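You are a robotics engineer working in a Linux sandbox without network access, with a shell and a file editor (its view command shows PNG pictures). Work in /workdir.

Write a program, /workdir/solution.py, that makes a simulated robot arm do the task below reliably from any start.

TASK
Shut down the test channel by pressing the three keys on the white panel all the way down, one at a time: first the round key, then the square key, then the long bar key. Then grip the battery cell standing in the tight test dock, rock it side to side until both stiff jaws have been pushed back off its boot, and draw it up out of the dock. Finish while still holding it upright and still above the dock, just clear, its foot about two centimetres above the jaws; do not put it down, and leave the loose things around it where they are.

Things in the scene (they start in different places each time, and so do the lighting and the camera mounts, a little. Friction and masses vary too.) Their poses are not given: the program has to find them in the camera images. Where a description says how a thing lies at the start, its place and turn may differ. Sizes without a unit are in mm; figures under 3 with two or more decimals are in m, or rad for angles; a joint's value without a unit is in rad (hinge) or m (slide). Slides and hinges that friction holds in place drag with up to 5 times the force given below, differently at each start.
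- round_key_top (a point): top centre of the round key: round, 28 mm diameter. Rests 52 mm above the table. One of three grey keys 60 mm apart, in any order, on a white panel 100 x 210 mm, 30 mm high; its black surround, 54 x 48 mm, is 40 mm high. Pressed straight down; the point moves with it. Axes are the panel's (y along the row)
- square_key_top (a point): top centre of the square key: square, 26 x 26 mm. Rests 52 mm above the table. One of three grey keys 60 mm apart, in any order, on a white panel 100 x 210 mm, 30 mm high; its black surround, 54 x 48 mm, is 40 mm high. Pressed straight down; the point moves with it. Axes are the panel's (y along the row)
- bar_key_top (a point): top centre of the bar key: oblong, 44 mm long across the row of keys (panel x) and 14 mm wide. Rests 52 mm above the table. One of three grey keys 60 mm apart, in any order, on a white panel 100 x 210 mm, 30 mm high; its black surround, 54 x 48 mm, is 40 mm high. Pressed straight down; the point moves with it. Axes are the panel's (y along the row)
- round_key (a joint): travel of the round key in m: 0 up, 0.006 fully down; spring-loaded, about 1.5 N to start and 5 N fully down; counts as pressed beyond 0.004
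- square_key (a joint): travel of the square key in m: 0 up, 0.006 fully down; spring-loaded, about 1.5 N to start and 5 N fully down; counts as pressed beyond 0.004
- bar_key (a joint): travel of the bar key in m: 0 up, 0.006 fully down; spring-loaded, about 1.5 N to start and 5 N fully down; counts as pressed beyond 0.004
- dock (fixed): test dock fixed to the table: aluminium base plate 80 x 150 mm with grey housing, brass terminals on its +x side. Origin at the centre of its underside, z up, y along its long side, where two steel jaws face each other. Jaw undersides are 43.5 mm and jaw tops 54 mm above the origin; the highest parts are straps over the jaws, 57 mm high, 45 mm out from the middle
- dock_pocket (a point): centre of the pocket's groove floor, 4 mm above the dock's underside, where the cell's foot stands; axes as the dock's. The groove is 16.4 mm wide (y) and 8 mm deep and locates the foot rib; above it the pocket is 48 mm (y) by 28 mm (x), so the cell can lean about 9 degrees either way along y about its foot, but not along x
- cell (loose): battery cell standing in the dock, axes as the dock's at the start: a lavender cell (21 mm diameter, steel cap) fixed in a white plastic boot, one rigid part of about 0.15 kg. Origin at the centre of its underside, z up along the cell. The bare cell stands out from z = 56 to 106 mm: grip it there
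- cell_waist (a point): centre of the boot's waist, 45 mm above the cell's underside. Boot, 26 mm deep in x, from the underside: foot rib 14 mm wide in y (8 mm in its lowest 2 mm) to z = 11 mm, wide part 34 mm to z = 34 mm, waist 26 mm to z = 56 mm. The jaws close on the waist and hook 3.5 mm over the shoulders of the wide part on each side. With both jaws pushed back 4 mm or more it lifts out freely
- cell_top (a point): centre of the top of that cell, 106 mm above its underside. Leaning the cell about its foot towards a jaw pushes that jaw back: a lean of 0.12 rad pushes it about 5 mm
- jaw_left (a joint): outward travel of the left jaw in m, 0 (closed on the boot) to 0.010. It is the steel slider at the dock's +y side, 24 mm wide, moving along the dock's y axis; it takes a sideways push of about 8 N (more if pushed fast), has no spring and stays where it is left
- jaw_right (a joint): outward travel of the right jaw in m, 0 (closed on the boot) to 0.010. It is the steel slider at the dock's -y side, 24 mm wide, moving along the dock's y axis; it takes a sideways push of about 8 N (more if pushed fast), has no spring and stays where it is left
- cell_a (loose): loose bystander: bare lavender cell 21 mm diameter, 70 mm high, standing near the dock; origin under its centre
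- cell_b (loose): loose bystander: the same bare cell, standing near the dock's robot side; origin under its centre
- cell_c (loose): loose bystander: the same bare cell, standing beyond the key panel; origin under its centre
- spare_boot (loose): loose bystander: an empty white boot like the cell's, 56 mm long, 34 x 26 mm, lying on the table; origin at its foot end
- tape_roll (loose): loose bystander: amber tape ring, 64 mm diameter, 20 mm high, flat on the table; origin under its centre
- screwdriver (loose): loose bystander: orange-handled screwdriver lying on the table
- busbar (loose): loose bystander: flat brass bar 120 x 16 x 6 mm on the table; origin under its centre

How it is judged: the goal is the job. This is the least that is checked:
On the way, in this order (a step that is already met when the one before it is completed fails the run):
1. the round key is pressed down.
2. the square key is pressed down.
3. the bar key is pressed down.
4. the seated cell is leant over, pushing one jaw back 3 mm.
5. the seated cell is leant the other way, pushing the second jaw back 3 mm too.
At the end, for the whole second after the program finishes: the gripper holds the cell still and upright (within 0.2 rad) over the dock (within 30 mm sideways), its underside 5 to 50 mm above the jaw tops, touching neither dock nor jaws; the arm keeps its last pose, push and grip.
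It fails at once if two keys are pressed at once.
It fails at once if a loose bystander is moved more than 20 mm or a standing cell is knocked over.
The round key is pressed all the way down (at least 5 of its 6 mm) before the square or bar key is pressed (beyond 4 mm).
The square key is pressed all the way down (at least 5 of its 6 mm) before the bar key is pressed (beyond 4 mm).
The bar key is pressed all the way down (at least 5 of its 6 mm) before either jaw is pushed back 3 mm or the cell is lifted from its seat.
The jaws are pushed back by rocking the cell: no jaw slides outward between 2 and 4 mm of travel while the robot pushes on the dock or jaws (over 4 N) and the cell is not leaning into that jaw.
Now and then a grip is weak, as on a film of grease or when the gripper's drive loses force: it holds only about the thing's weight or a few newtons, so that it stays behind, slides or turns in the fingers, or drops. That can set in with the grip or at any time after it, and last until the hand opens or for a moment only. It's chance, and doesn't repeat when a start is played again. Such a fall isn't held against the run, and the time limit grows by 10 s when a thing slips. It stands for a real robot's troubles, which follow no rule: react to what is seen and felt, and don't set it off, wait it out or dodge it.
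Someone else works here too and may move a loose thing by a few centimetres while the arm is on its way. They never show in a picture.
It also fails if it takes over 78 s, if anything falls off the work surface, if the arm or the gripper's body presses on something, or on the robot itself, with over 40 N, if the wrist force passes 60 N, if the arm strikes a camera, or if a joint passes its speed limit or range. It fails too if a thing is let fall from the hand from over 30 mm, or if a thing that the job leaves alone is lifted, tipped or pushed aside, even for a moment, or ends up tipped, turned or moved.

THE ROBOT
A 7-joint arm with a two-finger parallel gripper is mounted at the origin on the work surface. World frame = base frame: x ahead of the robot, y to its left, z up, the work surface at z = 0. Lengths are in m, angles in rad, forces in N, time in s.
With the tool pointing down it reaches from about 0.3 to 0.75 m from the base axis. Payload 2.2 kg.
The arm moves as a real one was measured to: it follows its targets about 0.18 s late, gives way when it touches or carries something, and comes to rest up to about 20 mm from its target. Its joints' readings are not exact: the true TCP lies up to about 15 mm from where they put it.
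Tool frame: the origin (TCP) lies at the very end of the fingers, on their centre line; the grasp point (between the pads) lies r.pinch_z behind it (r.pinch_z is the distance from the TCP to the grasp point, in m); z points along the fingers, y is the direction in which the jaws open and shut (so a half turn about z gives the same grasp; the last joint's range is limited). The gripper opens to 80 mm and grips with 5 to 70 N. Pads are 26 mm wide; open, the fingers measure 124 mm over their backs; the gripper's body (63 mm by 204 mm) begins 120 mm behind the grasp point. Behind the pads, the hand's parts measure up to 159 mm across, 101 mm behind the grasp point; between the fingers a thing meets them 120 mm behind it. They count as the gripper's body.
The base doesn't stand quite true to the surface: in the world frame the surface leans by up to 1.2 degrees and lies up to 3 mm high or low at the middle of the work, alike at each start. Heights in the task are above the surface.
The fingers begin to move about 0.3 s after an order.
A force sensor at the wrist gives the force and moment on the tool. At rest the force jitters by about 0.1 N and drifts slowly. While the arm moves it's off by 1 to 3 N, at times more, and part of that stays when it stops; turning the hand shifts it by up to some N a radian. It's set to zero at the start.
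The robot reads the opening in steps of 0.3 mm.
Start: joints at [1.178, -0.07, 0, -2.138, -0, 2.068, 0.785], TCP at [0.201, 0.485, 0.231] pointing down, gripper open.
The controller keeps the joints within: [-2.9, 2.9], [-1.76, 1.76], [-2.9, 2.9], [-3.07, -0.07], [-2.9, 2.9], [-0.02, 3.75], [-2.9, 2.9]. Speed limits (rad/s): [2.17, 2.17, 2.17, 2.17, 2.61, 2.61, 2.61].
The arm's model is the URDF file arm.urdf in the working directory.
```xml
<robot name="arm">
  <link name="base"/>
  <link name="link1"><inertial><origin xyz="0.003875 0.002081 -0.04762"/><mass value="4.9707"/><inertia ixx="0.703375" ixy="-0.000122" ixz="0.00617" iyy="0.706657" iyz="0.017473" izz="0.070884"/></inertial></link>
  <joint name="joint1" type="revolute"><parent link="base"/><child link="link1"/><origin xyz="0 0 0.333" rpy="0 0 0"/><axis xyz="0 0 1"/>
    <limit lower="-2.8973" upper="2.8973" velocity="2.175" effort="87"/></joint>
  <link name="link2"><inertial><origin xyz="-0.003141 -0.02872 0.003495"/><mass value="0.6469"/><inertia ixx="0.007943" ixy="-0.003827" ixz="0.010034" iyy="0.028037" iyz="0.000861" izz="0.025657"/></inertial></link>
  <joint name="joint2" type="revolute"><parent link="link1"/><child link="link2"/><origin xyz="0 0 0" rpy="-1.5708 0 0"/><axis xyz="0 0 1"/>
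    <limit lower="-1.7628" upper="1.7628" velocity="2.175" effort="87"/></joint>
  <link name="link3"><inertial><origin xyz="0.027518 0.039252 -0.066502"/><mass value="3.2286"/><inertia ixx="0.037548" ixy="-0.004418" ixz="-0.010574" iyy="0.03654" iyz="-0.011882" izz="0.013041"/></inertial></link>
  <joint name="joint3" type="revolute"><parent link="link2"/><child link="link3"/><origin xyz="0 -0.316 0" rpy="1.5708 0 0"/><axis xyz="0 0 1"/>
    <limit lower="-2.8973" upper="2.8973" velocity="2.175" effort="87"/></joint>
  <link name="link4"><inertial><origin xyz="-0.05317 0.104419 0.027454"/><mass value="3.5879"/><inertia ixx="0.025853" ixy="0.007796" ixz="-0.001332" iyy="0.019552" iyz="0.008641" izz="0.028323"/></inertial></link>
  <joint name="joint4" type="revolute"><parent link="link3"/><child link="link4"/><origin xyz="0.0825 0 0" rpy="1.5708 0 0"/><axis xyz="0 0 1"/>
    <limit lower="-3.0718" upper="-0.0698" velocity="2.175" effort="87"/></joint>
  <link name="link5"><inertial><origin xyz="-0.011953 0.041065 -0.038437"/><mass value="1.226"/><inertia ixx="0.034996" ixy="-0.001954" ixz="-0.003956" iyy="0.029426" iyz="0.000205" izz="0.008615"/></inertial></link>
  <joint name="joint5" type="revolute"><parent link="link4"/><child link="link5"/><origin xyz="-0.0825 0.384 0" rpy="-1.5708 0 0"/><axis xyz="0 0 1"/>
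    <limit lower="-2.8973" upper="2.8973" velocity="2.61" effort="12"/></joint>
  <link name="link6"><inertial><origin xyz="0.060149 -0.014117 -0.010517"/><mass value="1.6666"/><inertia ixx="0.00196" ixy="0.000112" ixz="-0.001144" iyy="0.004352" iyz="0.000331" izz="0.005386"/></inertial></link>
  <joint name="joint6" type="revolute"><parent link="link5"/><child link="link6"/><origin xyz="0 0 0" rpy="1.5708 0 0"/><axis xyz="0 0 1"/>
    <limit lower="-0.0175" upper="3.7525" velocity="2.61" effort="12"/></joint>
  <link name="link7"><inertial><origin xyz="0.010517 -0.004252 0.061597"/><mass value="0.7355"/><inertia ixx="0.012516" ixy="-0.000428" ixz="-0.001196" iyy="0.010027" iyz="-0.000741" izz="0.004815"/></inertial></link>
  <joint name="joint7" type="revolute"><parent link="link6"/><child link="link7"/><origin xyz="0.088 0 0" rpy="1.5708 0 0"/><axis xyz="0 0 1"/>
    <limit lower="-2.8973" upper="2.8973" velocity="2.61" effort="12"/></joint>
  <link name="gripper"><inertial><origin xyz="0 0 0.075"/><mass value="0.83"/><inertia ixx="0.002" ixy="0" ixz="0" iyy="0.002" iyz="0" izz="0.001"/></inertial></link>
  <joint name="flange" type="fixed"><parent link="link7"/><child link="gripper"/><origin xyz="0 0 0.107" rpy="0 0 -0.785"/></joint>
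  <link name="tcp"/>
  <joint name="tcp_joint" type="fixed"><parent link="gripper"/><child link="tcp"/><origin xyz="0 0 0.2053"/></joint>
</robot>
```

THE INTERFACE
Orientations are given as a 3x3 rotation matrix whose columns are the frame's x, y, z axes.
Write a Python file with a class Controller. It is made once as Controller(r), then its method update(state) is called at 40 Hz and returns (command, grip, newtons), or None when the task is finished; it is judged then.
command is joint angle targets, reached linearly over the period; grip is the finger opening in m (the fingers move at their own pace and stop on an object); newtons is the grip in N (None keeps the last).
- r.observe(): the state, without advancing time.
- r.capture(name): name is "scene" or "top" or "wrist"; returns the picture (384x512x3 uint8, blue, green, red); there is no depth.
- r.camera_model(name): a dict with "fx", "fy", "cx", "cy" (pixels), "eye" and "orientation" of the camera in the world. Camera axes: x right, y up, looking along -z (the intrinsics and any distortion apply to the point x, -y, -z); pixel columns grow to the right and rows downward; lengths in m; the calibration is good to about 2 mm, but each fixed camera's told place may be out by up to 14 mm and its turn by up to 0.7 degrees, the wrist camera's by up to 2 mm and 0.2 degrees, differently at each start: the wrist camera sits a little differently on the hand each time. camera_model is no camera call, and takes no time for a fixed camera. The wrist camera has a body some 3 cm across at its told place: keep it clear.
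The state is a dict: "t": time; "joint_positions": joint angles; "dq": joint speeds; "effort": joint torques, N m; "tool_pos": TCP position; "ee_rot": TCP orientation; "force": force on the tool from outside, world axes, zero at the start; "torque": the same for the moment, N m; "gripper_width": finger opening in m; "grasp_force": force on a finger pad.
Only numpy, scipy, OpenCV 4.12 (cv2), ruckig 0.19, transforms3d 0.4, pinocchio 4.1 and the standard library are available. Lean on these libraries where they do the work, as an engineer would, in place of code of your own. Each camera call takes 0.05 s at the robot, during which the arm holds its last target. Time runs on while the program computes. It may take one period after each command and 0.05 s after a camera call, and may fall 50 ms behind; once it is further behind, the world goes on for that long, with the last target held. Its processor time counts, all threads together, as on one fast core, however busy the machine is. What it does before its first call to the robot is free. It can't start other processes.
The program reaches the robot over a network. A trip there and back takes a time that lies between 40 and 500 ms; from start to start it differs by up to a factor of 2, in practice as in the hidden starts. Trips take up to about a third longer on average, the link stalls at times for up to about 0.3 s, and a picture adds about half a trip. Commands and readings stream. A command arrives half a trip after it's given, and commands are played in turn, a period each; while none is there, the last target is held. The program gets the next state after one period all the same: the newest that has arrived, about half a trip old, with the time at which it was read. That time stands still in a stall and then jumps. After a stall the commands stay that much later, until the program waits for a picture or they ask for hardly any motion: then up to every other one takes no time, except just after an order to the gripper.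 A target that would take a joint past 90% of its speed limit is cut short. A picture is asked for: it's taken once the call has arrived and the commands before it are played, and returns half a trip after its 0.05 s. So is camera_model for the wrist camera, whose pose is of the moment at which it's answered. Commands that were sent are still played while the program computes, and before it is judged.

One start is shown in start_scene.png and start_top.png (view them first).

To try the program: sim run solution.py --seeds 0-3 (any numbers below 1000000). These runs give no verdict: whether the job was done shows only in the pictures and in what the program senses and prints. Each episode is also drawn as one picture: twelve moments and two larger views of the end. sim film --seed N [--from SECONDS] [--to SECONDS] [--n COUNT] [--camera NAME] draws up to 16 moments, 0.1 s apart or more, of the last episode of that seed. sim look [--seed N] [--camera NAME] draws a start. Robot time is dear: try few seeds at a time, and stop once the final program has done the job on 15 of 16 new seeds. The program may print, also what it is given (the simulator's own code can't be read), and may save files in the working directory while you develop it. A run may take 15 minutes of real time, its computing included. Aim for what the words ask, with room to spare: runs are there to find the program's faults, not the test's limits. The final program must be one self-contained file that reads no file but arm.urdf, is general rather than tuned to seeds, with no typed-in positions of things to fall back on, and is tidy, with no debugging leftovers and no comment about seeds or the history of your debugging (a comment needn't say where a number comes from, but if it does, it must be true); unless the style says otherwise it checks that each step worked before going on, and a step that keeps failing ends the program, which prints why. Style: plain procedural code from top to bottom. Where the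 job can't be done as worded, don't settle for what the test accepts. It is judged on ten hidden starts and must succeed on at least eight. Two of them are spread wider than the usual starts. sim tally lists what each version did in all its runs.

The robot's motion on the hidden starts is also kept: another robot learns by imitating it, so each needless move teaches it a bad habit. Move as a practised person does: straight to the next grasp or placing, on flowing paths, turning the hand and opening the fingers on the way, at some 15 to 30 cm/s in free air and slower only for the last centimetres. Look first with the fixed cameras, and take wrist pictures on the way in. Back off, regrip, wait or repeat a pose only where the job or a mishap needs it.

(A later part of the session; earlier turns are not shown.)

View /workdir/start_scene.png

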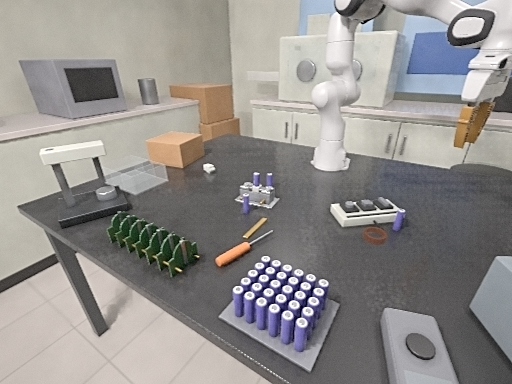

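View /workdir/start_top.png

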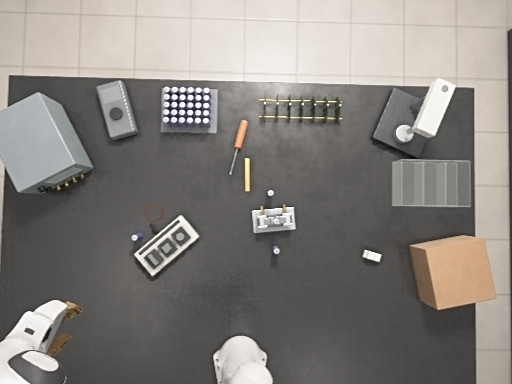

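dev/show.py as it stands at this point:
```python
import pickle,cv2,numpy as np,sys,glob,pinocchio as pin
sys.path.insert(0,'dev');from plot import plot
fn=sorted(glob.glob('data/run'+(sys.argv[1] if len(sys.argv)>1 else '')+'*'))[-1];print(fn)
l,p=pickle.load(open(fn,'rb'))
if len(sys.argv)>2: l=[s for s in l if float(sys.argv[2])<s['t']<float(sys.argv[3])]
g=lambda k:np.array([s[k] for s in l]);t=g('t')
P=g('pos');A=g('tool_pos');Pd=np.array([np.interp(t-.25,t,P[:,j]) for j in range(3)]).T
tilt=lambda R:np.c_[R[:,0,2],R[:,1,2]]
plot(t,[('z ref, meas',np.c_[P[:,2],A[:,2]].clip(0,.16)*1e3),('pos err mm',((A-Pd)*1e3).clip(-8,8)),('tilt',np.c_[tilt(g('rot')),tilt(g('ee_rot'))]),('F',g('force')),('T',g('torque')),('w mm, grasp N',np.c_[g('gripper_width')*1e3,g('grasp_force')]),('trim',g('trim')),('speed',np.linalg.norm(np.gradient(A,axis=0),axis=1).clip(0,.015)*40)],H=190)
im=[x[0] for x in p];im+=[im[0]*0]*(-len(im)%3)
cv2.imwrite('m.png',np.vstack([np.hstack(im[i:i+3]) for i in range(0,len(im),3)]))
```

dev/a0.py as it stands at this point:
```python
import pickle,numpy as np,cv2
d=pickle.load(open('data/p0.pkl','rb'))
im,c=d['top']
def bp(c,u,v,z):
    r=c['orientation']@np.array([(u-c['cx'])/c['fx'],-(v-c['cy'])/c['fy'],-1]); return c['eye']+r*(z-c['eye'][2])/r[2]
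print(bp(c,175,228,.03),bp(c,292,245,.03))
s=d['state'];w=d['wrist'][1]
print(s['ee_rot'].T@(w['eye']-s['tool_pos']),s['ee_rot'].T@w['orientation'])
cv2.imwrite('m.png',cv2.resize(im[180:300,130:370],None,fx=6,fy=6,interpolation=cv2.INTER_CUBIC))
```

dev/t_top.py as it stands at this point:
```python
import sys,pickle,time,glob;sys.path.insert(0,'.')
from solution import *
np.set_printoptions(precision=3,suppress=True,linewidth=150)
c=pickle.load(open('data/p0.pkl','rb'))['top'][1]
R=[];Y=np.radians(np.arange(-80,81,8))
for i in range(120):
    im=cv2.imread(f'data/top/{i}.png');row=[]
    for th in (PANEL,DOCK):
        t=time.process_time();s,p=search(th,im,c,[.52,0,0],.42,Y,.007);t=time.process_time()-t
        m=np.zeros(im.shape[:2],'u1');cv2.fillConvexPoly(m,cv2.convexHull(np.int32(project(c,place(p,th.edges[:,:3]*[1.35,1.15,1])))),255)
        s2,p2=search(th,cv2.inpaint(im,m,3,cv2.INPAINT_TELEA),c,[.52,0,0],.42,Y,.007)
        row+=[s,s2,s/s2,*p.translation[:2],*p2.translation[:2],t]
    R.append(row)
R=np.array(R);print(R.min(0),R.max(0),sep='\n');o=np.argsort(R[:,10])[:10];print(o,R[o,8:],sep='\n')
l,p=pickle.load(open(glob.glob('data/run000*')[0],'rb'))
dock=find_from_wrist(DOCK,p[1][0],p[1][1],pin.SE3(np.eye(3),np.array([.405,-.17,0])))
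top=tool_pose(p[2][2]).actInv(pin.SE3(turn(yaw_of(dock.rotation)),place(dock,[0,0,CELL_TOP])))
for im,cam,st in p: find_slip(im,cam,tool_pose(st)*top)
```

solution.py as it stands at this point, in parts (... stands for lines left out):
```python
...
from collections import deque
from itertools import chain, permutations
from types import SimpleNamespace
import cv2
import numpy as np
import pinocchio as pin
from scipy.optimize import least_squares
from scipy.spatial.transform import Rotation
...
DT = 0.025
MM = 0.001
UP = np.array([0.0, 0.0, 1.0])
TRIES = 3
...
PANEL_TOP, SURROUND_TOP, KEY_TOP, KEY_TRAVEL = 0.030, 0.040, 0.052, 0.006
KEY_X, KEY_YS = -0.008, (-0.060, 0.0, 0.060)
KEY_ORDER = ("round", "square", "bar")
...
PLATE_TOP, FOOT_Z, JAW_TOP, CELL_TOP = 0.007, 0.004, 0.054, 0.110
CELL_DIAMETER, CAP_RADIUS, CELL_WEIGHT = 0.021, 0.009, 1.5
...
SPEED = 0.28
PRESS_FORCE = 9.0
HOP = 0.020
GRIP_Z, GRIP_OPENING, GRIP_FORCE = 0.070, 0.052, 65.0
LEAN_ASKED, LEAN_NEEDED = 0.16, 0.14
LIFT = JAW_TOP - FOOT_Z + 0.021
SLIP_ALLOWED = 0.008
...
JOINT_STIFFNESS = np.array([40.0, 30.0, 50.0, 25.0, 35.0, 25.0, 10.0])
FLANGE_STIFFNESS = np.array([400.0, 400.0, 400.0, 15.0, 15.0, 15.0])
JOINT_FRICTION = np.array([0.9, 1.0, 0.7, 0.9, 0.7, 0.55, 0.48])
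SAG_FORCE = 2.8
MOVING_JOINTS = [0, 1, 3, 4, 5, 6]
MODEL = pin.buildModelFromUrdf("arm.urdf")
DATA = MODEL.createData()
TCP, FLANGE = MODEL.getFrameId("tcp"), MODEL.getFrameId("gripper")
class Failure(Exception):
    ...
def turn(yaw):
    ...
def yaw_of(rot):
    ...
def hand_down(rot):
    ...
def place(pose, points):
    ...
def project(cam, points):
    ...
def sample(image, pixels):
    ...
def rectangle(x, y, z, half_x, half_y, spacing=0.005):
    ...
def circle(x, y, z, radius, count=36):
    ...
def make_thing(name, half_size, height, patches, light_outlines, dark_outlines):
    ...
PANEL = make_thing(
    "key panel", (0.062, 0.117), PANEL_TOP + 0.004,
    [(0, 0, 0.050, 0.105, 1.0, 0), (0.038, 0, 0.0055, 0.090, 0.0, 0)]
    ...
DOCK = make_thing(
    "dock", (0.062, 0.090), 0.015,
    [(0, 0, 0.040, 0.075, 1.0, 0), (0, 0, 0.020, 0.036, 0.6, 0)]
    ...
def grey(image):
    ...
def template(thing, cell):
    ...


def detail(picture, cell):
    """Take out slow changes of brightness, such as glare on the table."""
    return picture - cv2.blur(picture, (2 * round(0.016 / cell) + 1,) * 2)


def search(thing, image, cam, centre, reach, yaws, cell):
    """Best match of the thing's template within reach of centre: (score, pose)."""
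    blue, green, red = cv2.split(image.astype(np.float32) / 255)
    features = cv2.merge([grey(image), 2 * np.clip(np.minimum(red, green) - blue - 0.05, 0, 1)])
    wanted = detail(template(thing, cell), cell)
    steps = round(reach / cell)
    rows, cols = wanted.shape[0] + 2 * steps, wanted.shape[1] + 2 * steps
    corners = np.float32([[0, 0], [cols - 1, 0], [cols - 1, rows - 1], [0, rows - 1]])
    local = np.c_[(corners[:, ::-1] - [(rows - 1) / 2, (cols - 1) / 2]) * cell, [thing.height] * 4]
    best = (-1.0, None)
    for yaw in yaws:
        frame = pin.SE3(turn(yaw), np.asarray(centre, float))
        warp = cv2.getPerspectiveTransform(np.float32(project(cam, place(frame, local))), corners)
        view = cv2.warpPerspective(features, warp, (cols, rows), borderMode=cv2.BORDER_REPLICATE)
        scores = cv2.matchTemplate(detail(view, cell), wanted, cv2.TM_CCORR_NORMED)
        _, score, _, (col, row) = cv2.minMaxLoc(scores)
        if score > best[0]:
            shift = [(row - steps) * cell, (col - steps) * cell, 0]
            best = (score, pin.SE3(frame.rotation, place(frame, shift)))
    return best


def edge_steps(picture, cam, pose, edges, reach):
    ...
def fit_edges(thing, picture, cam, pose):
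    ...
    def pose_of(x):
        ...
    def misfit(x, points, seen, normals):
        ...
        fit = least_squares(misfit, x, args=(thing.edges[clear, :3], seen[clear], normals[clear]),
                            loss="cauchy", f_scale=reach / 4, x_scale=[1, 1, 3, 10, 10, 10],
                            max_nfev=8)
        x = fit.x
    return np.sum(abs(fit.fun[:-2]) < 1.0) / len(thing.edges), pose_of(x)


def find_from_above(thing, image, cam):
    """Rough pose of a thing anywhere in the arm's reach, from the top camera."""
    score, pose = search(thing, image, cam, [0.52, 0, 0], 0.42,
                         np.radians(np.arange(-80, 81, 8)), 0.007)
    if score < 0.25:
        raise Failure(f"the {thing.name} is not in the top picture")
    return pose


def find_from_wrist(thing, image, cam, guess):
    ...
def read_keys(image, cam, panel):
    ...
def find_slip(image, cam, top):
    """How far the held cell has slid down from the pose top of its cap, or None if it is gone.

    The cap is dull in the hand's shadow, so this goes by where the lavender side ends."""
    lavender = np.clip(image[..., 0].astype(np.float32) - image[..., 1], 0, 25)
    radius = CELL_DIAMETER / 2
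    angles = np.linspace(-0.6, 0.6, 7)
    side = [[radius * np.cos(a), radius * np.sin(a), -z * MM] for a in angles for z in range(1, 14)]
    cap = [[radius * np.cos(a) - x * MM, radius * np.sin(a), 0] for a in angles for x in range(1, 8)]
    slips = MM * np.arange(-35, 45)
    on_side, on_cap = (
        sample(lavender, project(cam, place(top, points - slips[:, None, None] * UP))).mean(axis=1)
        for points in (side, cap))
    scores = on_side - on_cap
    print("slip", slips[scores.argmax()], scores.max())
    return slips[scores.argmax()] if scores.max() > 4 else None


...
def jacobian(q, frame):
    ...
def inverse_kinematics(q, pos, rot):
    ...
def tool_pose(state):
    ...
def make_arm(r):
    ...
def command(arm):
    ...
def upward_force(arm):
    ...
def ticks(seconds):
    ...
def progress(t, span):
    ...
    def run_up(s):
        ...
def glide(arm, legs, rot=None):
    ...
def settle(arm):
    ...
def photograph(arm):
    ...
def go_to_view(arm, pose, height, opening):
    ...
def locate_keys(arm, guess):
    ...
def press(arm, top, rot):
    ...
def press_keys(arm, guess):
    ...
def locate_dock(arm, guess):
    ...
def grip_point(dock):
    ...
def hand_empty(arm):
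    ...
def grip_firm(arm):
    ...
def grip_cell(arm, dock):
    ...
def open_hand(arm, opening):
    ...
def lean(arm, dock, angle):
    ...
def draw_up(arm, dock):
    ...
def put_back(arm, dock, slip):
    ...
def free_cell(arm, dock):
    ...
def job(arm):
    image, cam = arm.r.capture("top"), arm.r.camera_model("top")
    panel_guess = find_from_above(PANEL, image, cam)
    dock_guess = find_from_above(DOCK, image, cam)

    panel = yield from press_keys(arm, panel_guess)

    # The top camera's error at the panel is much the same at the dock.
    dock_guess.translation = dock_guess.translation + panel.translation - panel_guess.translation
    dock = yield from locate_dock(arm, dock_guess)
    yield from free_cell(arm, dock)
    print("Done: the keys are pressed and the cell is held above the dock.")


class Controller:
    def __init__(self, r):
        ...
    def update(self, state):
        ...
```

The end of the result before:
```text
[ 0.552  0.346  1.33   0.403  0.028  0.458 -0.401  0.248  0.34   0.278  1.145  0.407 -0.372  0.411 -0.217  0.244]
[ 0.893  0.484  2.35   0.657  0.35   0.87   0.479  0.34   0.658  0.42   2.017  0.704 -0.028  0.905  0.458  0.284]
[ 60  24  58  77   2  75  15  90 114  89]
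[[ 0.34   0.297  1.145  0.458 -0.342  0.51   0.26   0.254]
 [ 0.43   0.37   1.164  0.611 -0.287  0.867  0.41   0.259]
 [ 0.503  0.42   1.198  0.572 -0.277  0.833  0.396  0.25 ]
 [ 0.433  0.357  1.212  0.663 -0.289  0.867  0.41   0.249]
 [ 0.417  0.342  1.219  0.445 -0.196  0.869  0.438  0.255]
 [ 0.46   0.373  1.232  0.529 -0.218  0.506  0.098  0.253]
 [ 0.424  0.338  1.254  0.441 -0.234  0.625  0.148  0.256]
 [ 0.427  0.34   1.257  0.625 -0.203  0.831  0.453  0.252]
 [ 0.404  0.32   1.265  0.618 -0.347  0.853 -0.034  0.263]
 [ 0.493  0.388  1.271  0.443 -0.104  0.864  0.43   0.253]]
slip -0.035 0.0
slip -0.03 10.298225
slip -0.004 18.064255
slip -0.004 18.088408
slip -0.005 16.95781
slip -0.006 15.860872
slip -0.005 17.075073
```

```bash
cd /workdir; python3 - <<'E'
s=open('solution.py').read()
s=s.replace("""    radius = CELL_DIAMETER / 2
    angles = np.linspace(-0.6, 0.6, 7)
    side = [[radius * np.cos(a), radius * np.sin(a), -z * MM] for a in angles for z in range(1, 14)]
    cap = [[radius * np.cos(a) - x * MM, radius * np.sin(a), 0] for a in angles for x in range(1, 8)]
""","""    rim = [CAP_RADIUS * np.array([np.cos(a), np.sin(a), 0]) for a in np.linspace(-0.6, 0.6, 7)]
    side = np.array([point - [0, 0, z * MM] for point in rim for z in range(1, 14)])
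    cap = np.array([point - [x * MM, 0, 0] for point in rim for x in range(1, 8)])
""")
s=s.replace('''def search(thing, image, cam, centre, reach, yaws, cell):
    """Best match of the thing's template within reach of centre: (score, pose)."""''','''def search(thing, image, cam, centre, reach, yaws, cell, allowed=None):
    """Best match of the thing's template around centre, at an allowed place: (score, pose)."""''')
s=s.replace("""    best = (-1.0, None)
""","""    shifts = np.mgrid[-steps:steps + 1, -steps:steps + 1, 0:1].reshape(3, -1).T * cell
    best = (-1.0, None)
""").replace("""cv2.TM_CCORR_NORMED)
        _, score, _, (col, row) = cv2.minMaxLoc(scores)
        if score > best[0]:
            shift = [(row - steps) * cell, (col - steps) * cell, 0]
            best = (score, pin.SE3(frame.rotation, place(frame, shift)))
""","""cv2.TM_CCORR_NORMED).ravel()
        places = place(frame, shifts)
        if allowed is not None:
            scores = scores * allowed(places)
        if scores.max() > best[0]:
            best = (scores.max(), pin.SE3(frame.rotation, places[scores.argmax()]))
""")
s=s.replace('''def find_from_above(thing, image, cam):
    """Rough pose of a thing anywhere in the arm's reach, from the top camera."""
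    score, pose = search(thing, image, cam, [0.52, 0, 0], 0.42,
                         np.radians(np.arange(-80, 81, 8)), 0.007)
''','''def find_from_above(thing, image, cam, taken=()):
    """Rough pose of a thing within the arm's reach and away from the taken poses."""
    def allowed(places):
        free = abs(np.hypot(places[:, 0], places[:, 1]) - 0.55) < 0.29
        for pose in taken:
            free &= np.hypot(*(places - pose.translation).T[:2]) > 0.11
        return free

    score, pose = search(thing, image, cam, [0.5, 0, 0], 0.45,
                         np.radians(np.arange(-80, 81, 8)), 0.007, allowed)
''').replace("find_from_above(DOCK, image, cam)","find_from_above(DOCK, image, cam, [panel_guess])")
open('solution.py','w').write(s)
E
cat > dev/t_top2.py <<'E'
import sys,pickle,time,glob;sys.path.insert(0,'.')
import solution as S
from solution import *
from multiprocessing import Pool
np.set_printoptions(precision=3,suppress=True,linewidth=150)
c=pickle.load(open('data/p0.pkl','rb'))['top'][1]
Y=np.radians(np.arange(-80,81,8));ims=[cv2.imread(f'data/top/{i}.png') for i in range(120)]
def truth(i):
    p=find_from_above(PANEL,ims[i],c);return p.translation,find_from_above(DOCK,ims[i],c,[p]).translation
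T=Pool(4).map(truth,range(120))
def ev(a):
    i,brass,mid,h=a
    th=make_thing("dock",(.062,.09),h,[(0,0,.04,.075,1,0),(0,0,.02,.036,mid,0)]+[(.037,y,.015,.005,.8,brass) for y in(-.039,.039)],[circle(0,0,0,1)],[])
    far=lambda P,q,d:np.hypot(*(P-q).T[:2])>d
    s=search(th,ims[i],c,T[i][1],.03,Y,.007)[0]
    s2=search(th,ims[i],c,[.5,0,0],.45,Y,.007,lambda P:(abs(np.hypot(P[:,0],P[:,1])-.55)<.29)&far(P,T[i][0],.11)&far(P,T[i][1],.04))[0]
    return s,s2
for par in [(1.5,.6,.015),(.8,.6,.015),(1.5,.8,.015),(2.5,.6,.015),(1.5,.6,.025)]:
    R=np.array(Pool(4).map(ev,[(i,*par) for i in range(120)]));print(par,R.min(0),R.max(0),np.sort(R[:,0]/R[:,1])[:6])
E
python3 dev/t_top2.py
```

```bash
cd /workdir; cat solution.py dev/logger.py > dev/run.py; sim run dev/run.py --seeds 1-4
```

```text
(1.5, 0.6, 0.015) [0.344 0.233] [0.65  0.342] [1.179 1.319 1.338 1.341 1.36  1.391]
(0.8, 0.6, 0.015) [0.393 0.272] [0.753 0.409] [1.125 1.315 1.316 1.316 1.346 1.356]
(1.5, 0.8, 0.015) [0.343 0.236] [0.639 0.334] [1.229 1.335 1.347 1.396 1.448 1.474]
(2.5, 0.6, 0.015) [0.278 0.19 ] [0.515 0.258] [1.257 1.318 1.371 1.376 1.387 1.426]
(1.5, 0.6, 0.025) [0.318 0.234] [0.642 0.339] [1.086 1.153 1.307 1.324 1.338 1.347]
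```

```text
seed 1: ran (19.97 s, 0.67 s of it while the program computed)
  peaks (forces smoothed over 0.04 s; joint_speed as a share of its limit): {'wrist_N': 11.99, 'joint_speed': 0.3}
  printed:
    press [2.  1.3 2.1] 0.2
    press [-1.3 -2.1  2.3] 0.30000000000000004
    press [-1.5 -1.6  2.4] 0.30000000000000004
    grip [0.8716 1.0098 2.5084] 0.017751000000000003
    lean 0.14382069310863987 0.022727272727272707 0.017751000000000003 64.92990032304078 [-5.4364  7.3836  1.5601]
    lean -0.14881065112517627 0.020454545454545503 0.017751000000000003 64.92619697470218 [  3.216  -10.9819   2.8108]
    lean -0.022869322879581207 0.017857142857142905 0.017751000000000003 64.91856747306883 [-0.5206 -0.7923  1.1265]
    slip -0.006 13.436832
    lift [0.1627 0.0861 2.1755]
    Done: the keys are pressed and the cell is held above the dock.
    data/run001_899.pkl
seed 2: ran (21.22 s, 0.65 s of it while the program computed)
  peaks (forces smoothed over 0.04 s; joint_speed as a share of its limit): {'wrist_N': 12.67, 'joint_speed': 0.29}
  printed:
    press [-0.5  1.7  2.6] 0.25
    press [ 1.2 -2.   1.6] 0.325
    press [-0.2 -2.7  0.9] 0.42500000000000004
    grip [ 1.9349 -1.8308  2.1389] 0.017751000000000003
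    lean 0.15200970988540125 0.02272727272727293 0.015714000000000002 65.0045628462567 [-4.0709  8.9366  1.9773]
    lean -0.14383587339343543 0.02045454545454528 0.015714000000000002 65.04973458076572 [ 2.7063 -9.6622  1.9781]
    lean -0.0205289896502851 0.06785714285714284 0.015714000000000002 65.00120048709505 [0.3053 0.0394 0.8478]
    slip -0.008 14.780993
    lift [-0.1537 -0.7017  0.9456]
    Done: the keys are pressed and the cell is held above the dock.
    data/run004_696.pkl
seed 3: ran (20.43 s, 0.63 s of it while the program computed)
  peaks (forces smoothed over 0.04 s; joint_speed as a share of its limit): {'wrist_N': 12.56, 'joint_speed': 0.27}
  printed:
    press [-0.3  1.5  3.2] 0.35000000000000003
    press [ 0.  -3.2  2.2] 0.17500000000000002
    press [-1.   1.5  2.5] 0.275
    grip [ 0.8825 -1.7643  1.9718] 0.017751000000000003
    lean 0.1482197416508833 0.022727272727272707 0.015714000000000002 65.37516796030104 [0.2101 8.1745 1.419 ]
    lean -0.14222122534236994 0.14545454545454528 0.015714000000000002 65.42988181114197 [ -0.1071 -12.244    2.9959]
    lean -0.021580238280462224 0.1678571428571427 0.015714000000000002 65.38106798194349 [ 0.6821 -1.0707  0.6666]
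    slip -0.005 11.816807
    lift [0.4143 0.5877 2.7683]
    Done: the keys are pressed and the cell is held above the dock.
    data/run003_083.pkl
seed 4: ran (20.64 s, 0.63 s of it while the program computed)
  peaks (forces smoothed over 0.04 s; joint_speed as a share of its limit): {'wrist_N': 13.72, 'joint_speed': 0.29}
  printed:
    press [ 3.1 -2.6 -0.4] 0.325
    press [-0.4  2.6  0.7] 0.47500000000000003
    press [-1.1  2.1  1.7] 0.47500000000000003
    grip [-0.3268 -1.8409  0.8363] 0.017751000000000003
    lean 0.1496466388025504 0.022727272727272707 0.017751000000000003 64.97633099555969 [ 3.9518 11.781   2.9995]
    lean -0.14106529654041255 0.020454545454545503 0.017751000000000003 64.96793299913406 [-1.971  -7.875   2.1901]
    lean -0.023930755137018308 0.042857142857142816 0.017751000000000003 64.97054636478424 [-0.0525  2.6763  2.6144]
    slip -0.005 15.334784
    lift [-0.2273 -0.0133  1.8706]
    Done: the keys are pressed and the cell is held above the dock.
    data/run002_079.pkl
seed 1 drawn, picture: /workdir/pics/film_7_1.png
seed 2 drawn, picture: /workdir/pics/film_7_2.png
seed 3 drawn, picture: /workdir/pics/film_7_3.png
seed 4 drawn, picture: /workdir/pics/film_7_4.png
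4 run
```

```bash
cd /workdir; python3 dev/show.py 004; cat > dev/zoom.py <<'E'
import pickle,cv2,numpy as np,glob,sys
rows=[]
for r in sys.argv[1:]:
  for f in sorted(glob.glob(f'data/run{r}*')):
    l,p=pickle.load(open(f,'rb'))
    z=lambda i,y,x,w,h,k:cv2.resize(p[i][0][y:y+h,x:x+w],None,fx=k,fy=k,interpolation=cv2.INTER_CUBIC)
    rows.append(np.hstack([z(0,50,120,300,210,2),z(1,60,160,230,210,2),z(-1,135,185,170,140,3)]))
cv2.imwrite('m.png',np.vstack(rows))
E
python3 dev/zoom.py 001 004 003 002
```

View /workdir/m.png

View /workdir/m2.png

```text
data/run004_696.pkl
```

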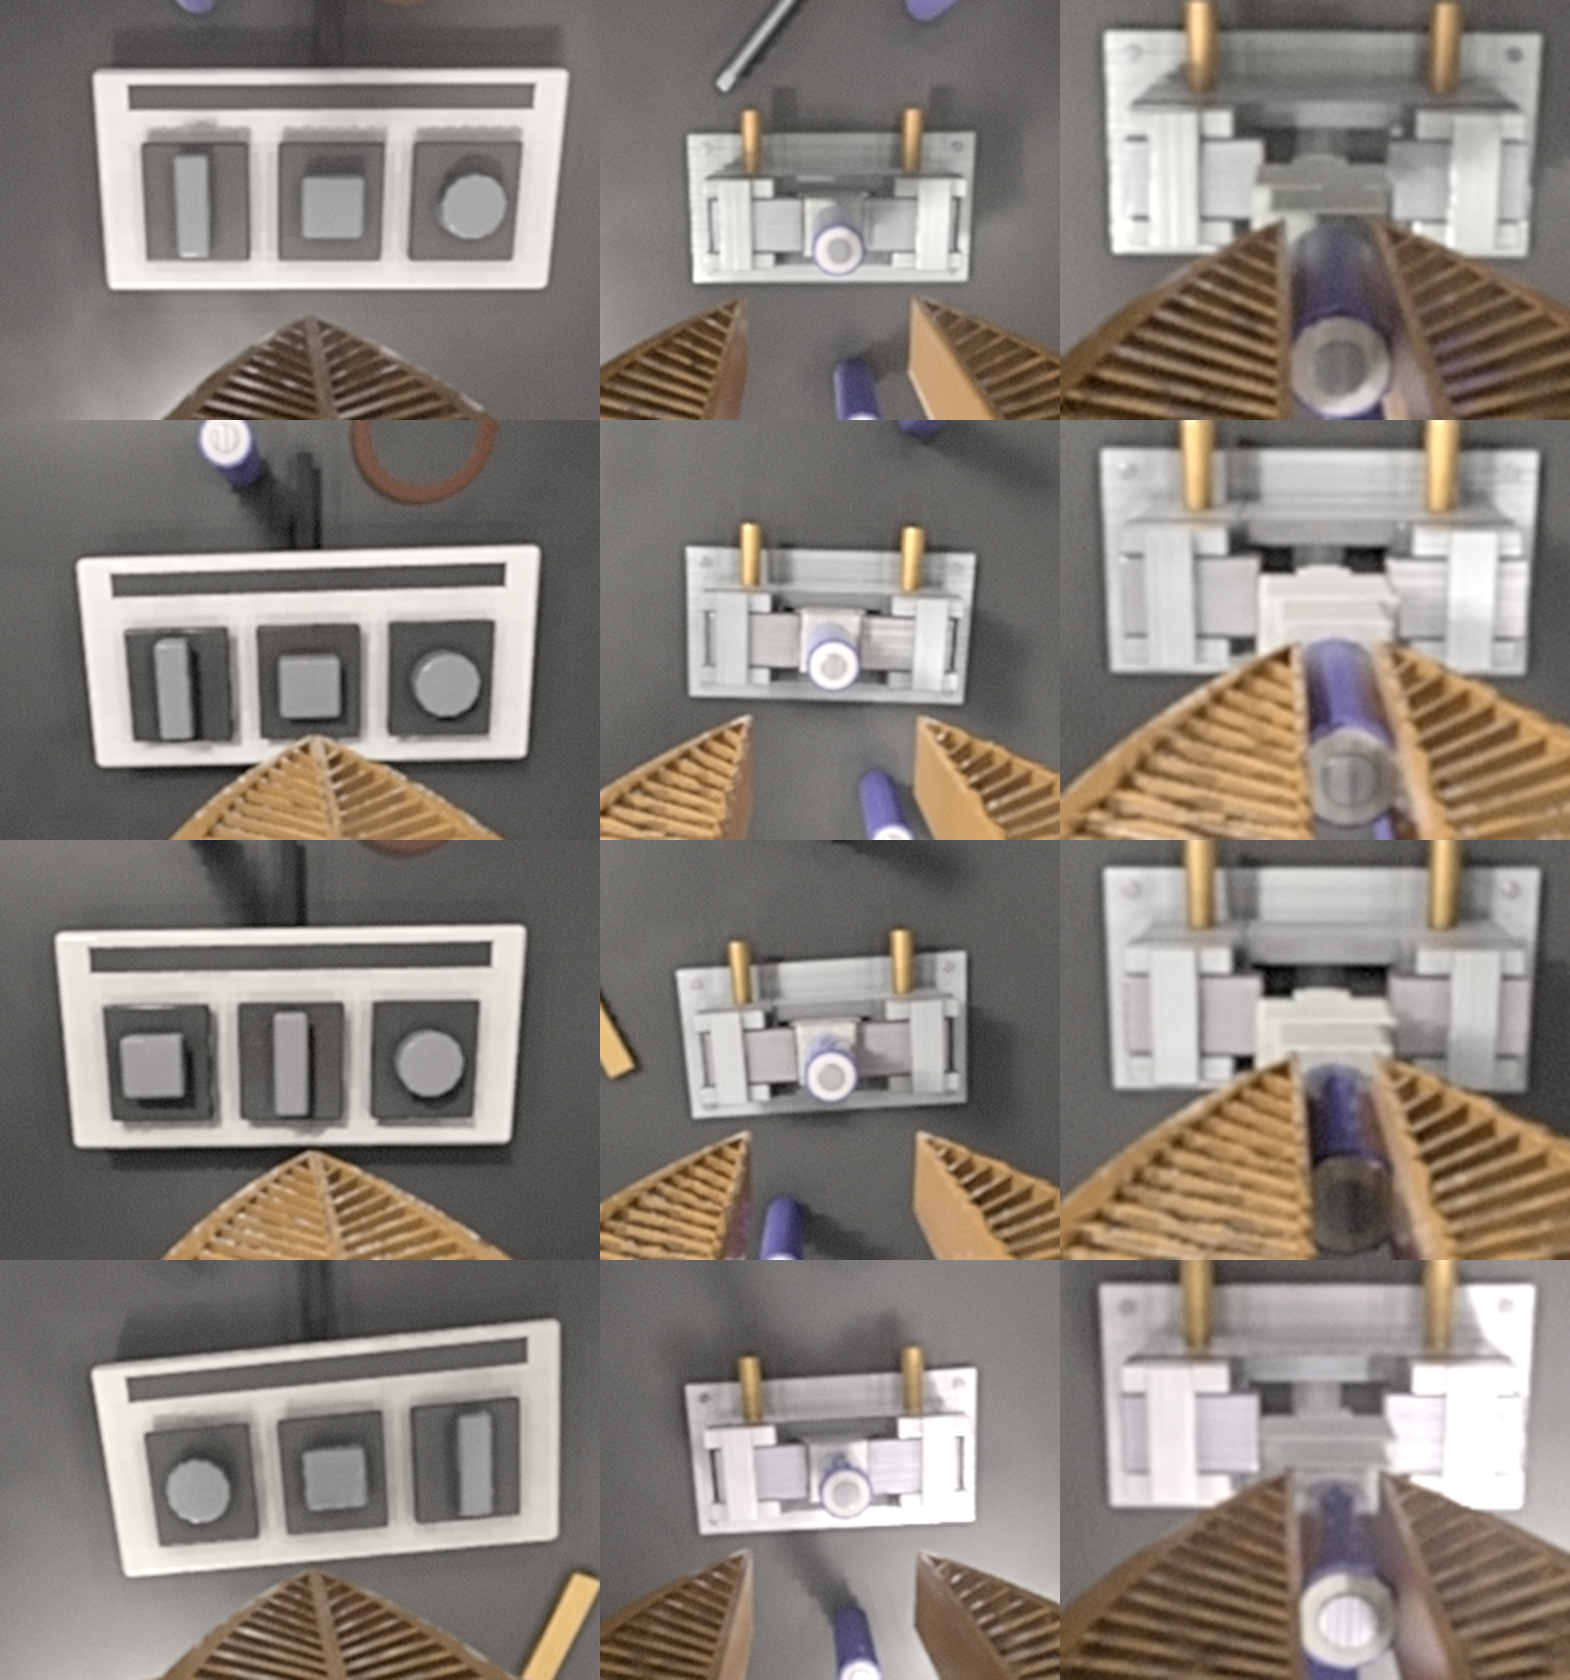

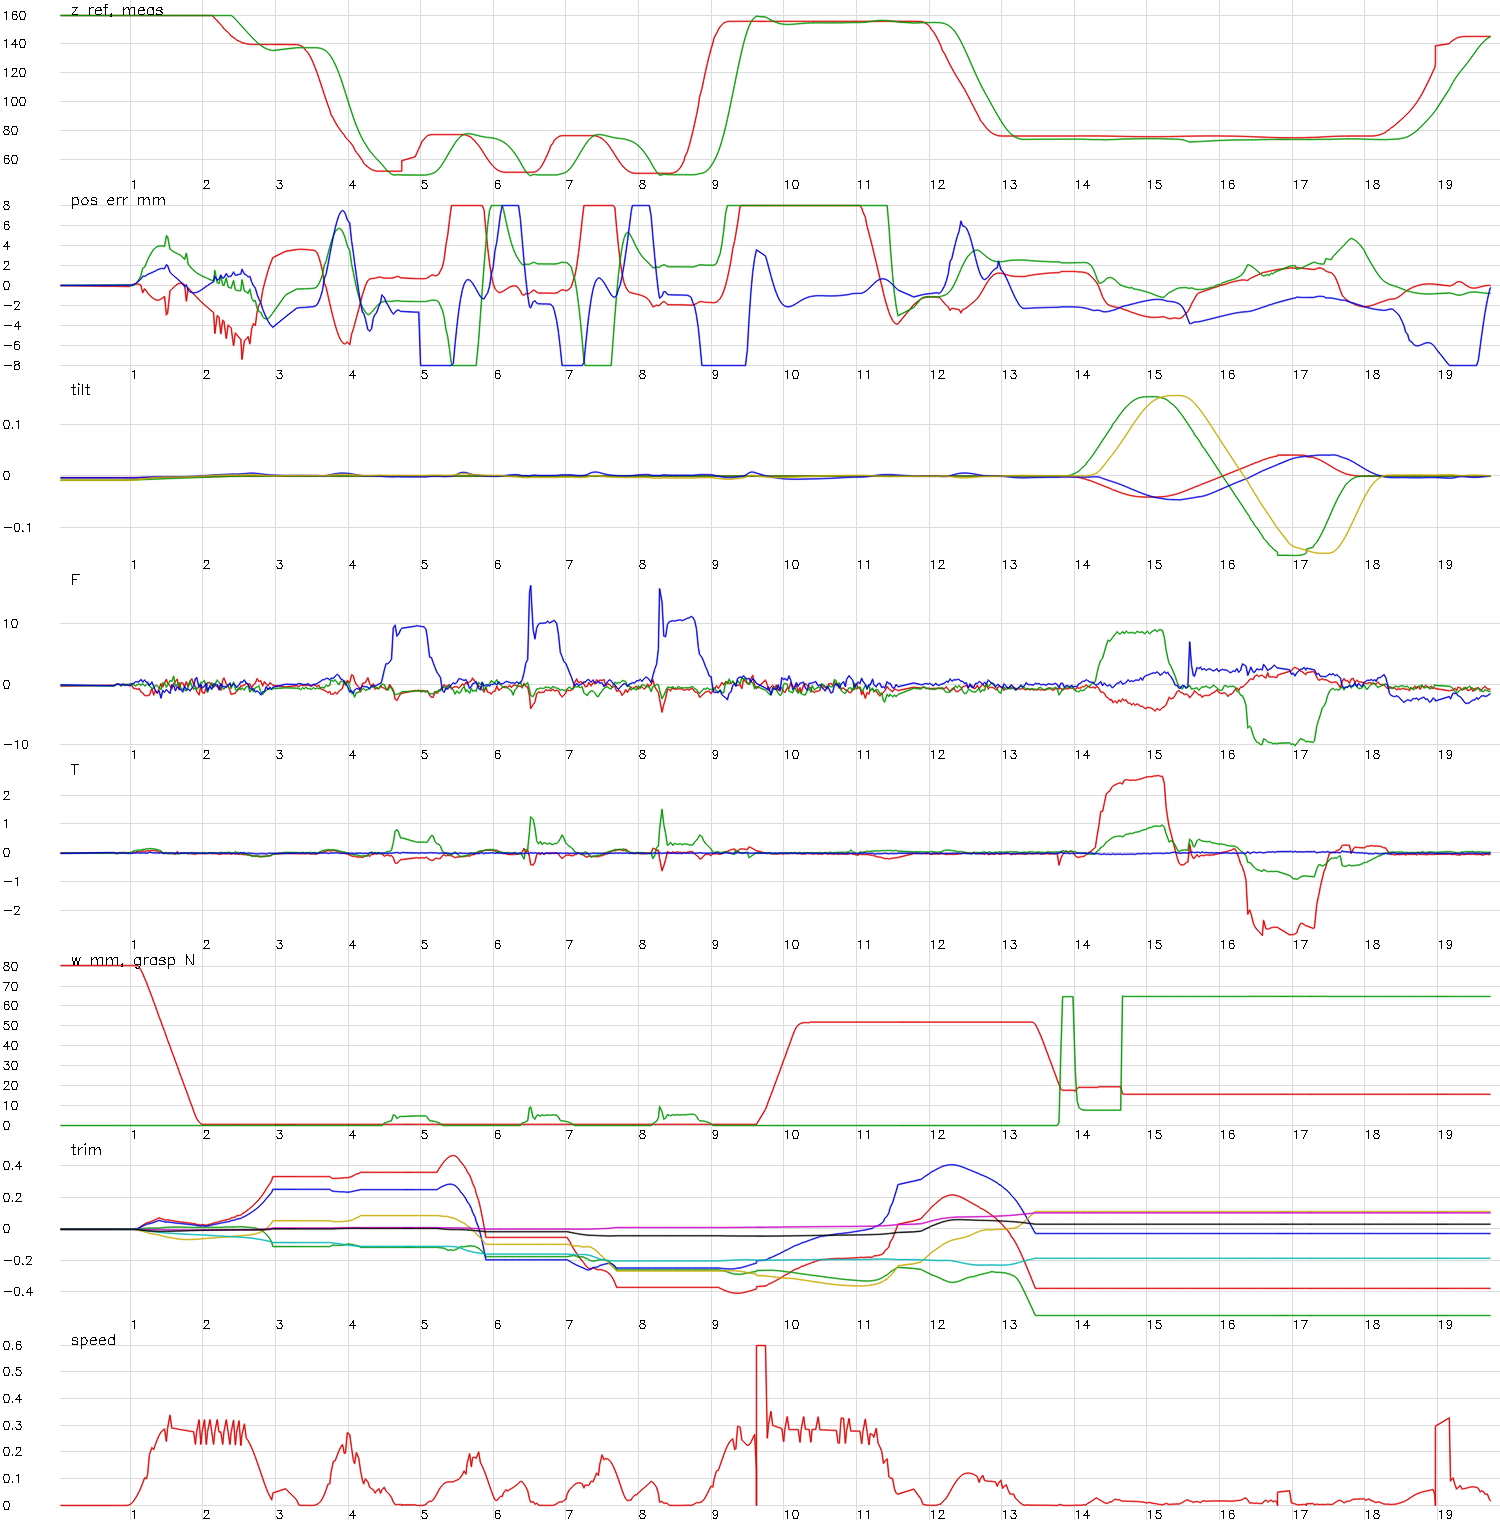

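```bash
cd /workdir; cat > dev/a6.py <<'E'
import sys,pickle,glob;sys.path.insert(0,'.')
from solution import *
from scipy.signal import savgol_filter
np.set_printoptions(precision=2,suppress=True,linewidth=170)
ims=[]
for f in sorted(glob.glob('data/run*')):
    l,p=pickle.load(open(f,'rb'))
    l=[s for i,s in enumerate(l) if i and s['t']>l[i-1]['t']]
    g=lambda k:np.array([s[k] for s in l]);t=g('t');A=g('joint_positions');V=g('dq');E=g('effort')
    tt=np.arange(t[0],t[-1],.025);ac=savgol_filter(np.array([np.interp(tt,t,v) for v in V.T]),7,2,deriv=1,delta=.025);acc=np.array([np.interp(t,tt,a) for a in ac]).T
    R=np.array([pin.rnea(MODEL,DATA,a,v,w).copy() for a,v,w in zip(A,V,acc)]);Jz=np.array([jacobian(a,FLANGE)[2].copy() for a in A])
    free=(g('grasp_force')<.1);o=[]
    for j in range(7):
        m=(abs(V[:,j])>.012)&free;X=np.c_[np.sign(V[m,j]),np.ones(m.sum()),V[m,j],acc[m,j]];y=(E-R-SAG_FORCE*Jz)[m,j];o.append(np.linalg.lstsq(X,y)[0][:3] if m.sum()>10 else [0,0,0])
    o=np.array(o);print(f,'fric',o[:,0],'bias',o[:,1],'visc',o[:,2])
    ig=np.argmax(g('grasp_force')>30);st=l[ig]
    dock=find_from_wrist(DOCK,p[1][0],p[1][1],pin.SE3(turn(yaw_of(st['rot'])),st['pos']*[1,1,0]))
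    foot=place(dock,[0,0,.004]);F=g('force')-g('force')[ig-5];T=g('torque')-g('torque')[ig-5]
    o7=g('tool_pos')-.3123*g('ee_rot')[:,:,2];Mx=(T+np.cross(o7-foot,F))@dock.rotation[:,0];le=np.array([pin.log3(s['ee_rot']@st['rot'].T)@dock.rotation[:,0] for s in l])
    ss=np.arange(len(l))>ig
    print('   tilt',pin.log3(dock.rotation@turn(yaw_of(dock.rotation)).T)*100,'jaw N',[np.percentile(abs(Mx[ss&(s*le>.07)&(s*le<.13)]),85).round(2)/.046 for s in (1,-1)],'max lean',le[ss].max(),le[ss].min())
    top=tool_pose(p[-1][2])*tool_pose(st).actInv(pin.SE3(dock.rotation,place(dock,[0,0,CELL_TOP])))
    find_slip(p[-1][0],p[-1][1],top)
    v=cv2.resize(p[-1][0][195:285,240:320],None,fx=4,fy=4,interpolation=cv2.INTER_CUBIC)
    for u in project(p[-1][1],place(top,circle(0,0,0,.009)[:,:3])): cv2.circle(v,tuple(np.int32((u-[240,195]+.5)*4)),1,(0,0,255))
    ims.append(v)
cv2.imwrite('m.png',np.hstack(ims[:6]))
E
python3 dev/a6.py
```

View /workdir/m.png

```text
data/run000_700.pkl fric [0.76 1.17 0.36 1.03 0.   0.55 0.52] bias [-0.26 -0.47 -0.36 -0.12  0.   -0.16  0.01] visc [ 0.18  0.38  0.99  0.08  0.   -0.11  0.03]
   tilt [-1.99 -0.98 -0.01] jaw N [np.float64(20.217391304347828), np.float64(19.130434782608695)] max lean 0.1730739205117208 -0.1673907008132457
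slip -0.001 18.663576
data/run001_899.pkl fric [0.72 1.23 0.57 1.04 0.   0.58 0.52] bias [-0.33 -0.57 -0.09 -0.14  0.   -0.18  0.01] visc [ 0.49  0.56  0.11  0.15  0.   -0.33  0.04]
   tilt [-1.8  -1.47 -0.01] jaw N [np.float64(16.52173913043478), np.float64(18.26086956521739)] max lean 0.1557097077280153 -0.16333161453516404
slip -0.003 17.234447
data/run002_079.pkl fric [0.75 1.22 0.4  1.09 0.   0.6  0.5 ] bias [-0.34 -0.5  -0.11 -0.18  0.   -0.21  0.01] visc [ 0.47  0.34 13.21 -0.24  0.   -0.37  0.11]
   tilt [-1.68 -0.68 -0.01] jaw N [np.float64(16.52173913043478), np.float64(25.217391304347824)] max lean 0.1592216433482841 -0.1613504956052446
slip -0.005 15.884294
data/run003_083.pkl fric [0.74 1.22 0.58 1.   0.   0.57 0.51] bias [-0.26 -0.45 -0.07 -0.17  0.   -0.21  0.  ] visc [ 0.31  0.43  2.05  0.28  0.   -0.14 -0.  ]
   tilt [-2.09 -1.47 -0.02] jaw N [np.float64(17.39130434782609), np.float64(23.695652173913047)] max lean 0.15953997258237207 -0.1594847817657931
slip -0.002 14.812702
data/run004_696.pkl fric [0.85 1.25 0.67 1.05 0.   0.56 0.51] bias [-0.3  -0.43 -0.04 -0.18  0.   -0.21  0.  ] visc [-0.02  0.11 -0.57 -0.12  0.   -0.12 -0.01]
   tilt [-2.58 -0.91 -0.  ] jaw N [np.float64(20.869565217391305), np.float64(21.304347826086957)] max lean 0.16364401116734392 -0.15577739005996227
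slip 0.001 22.803272
```

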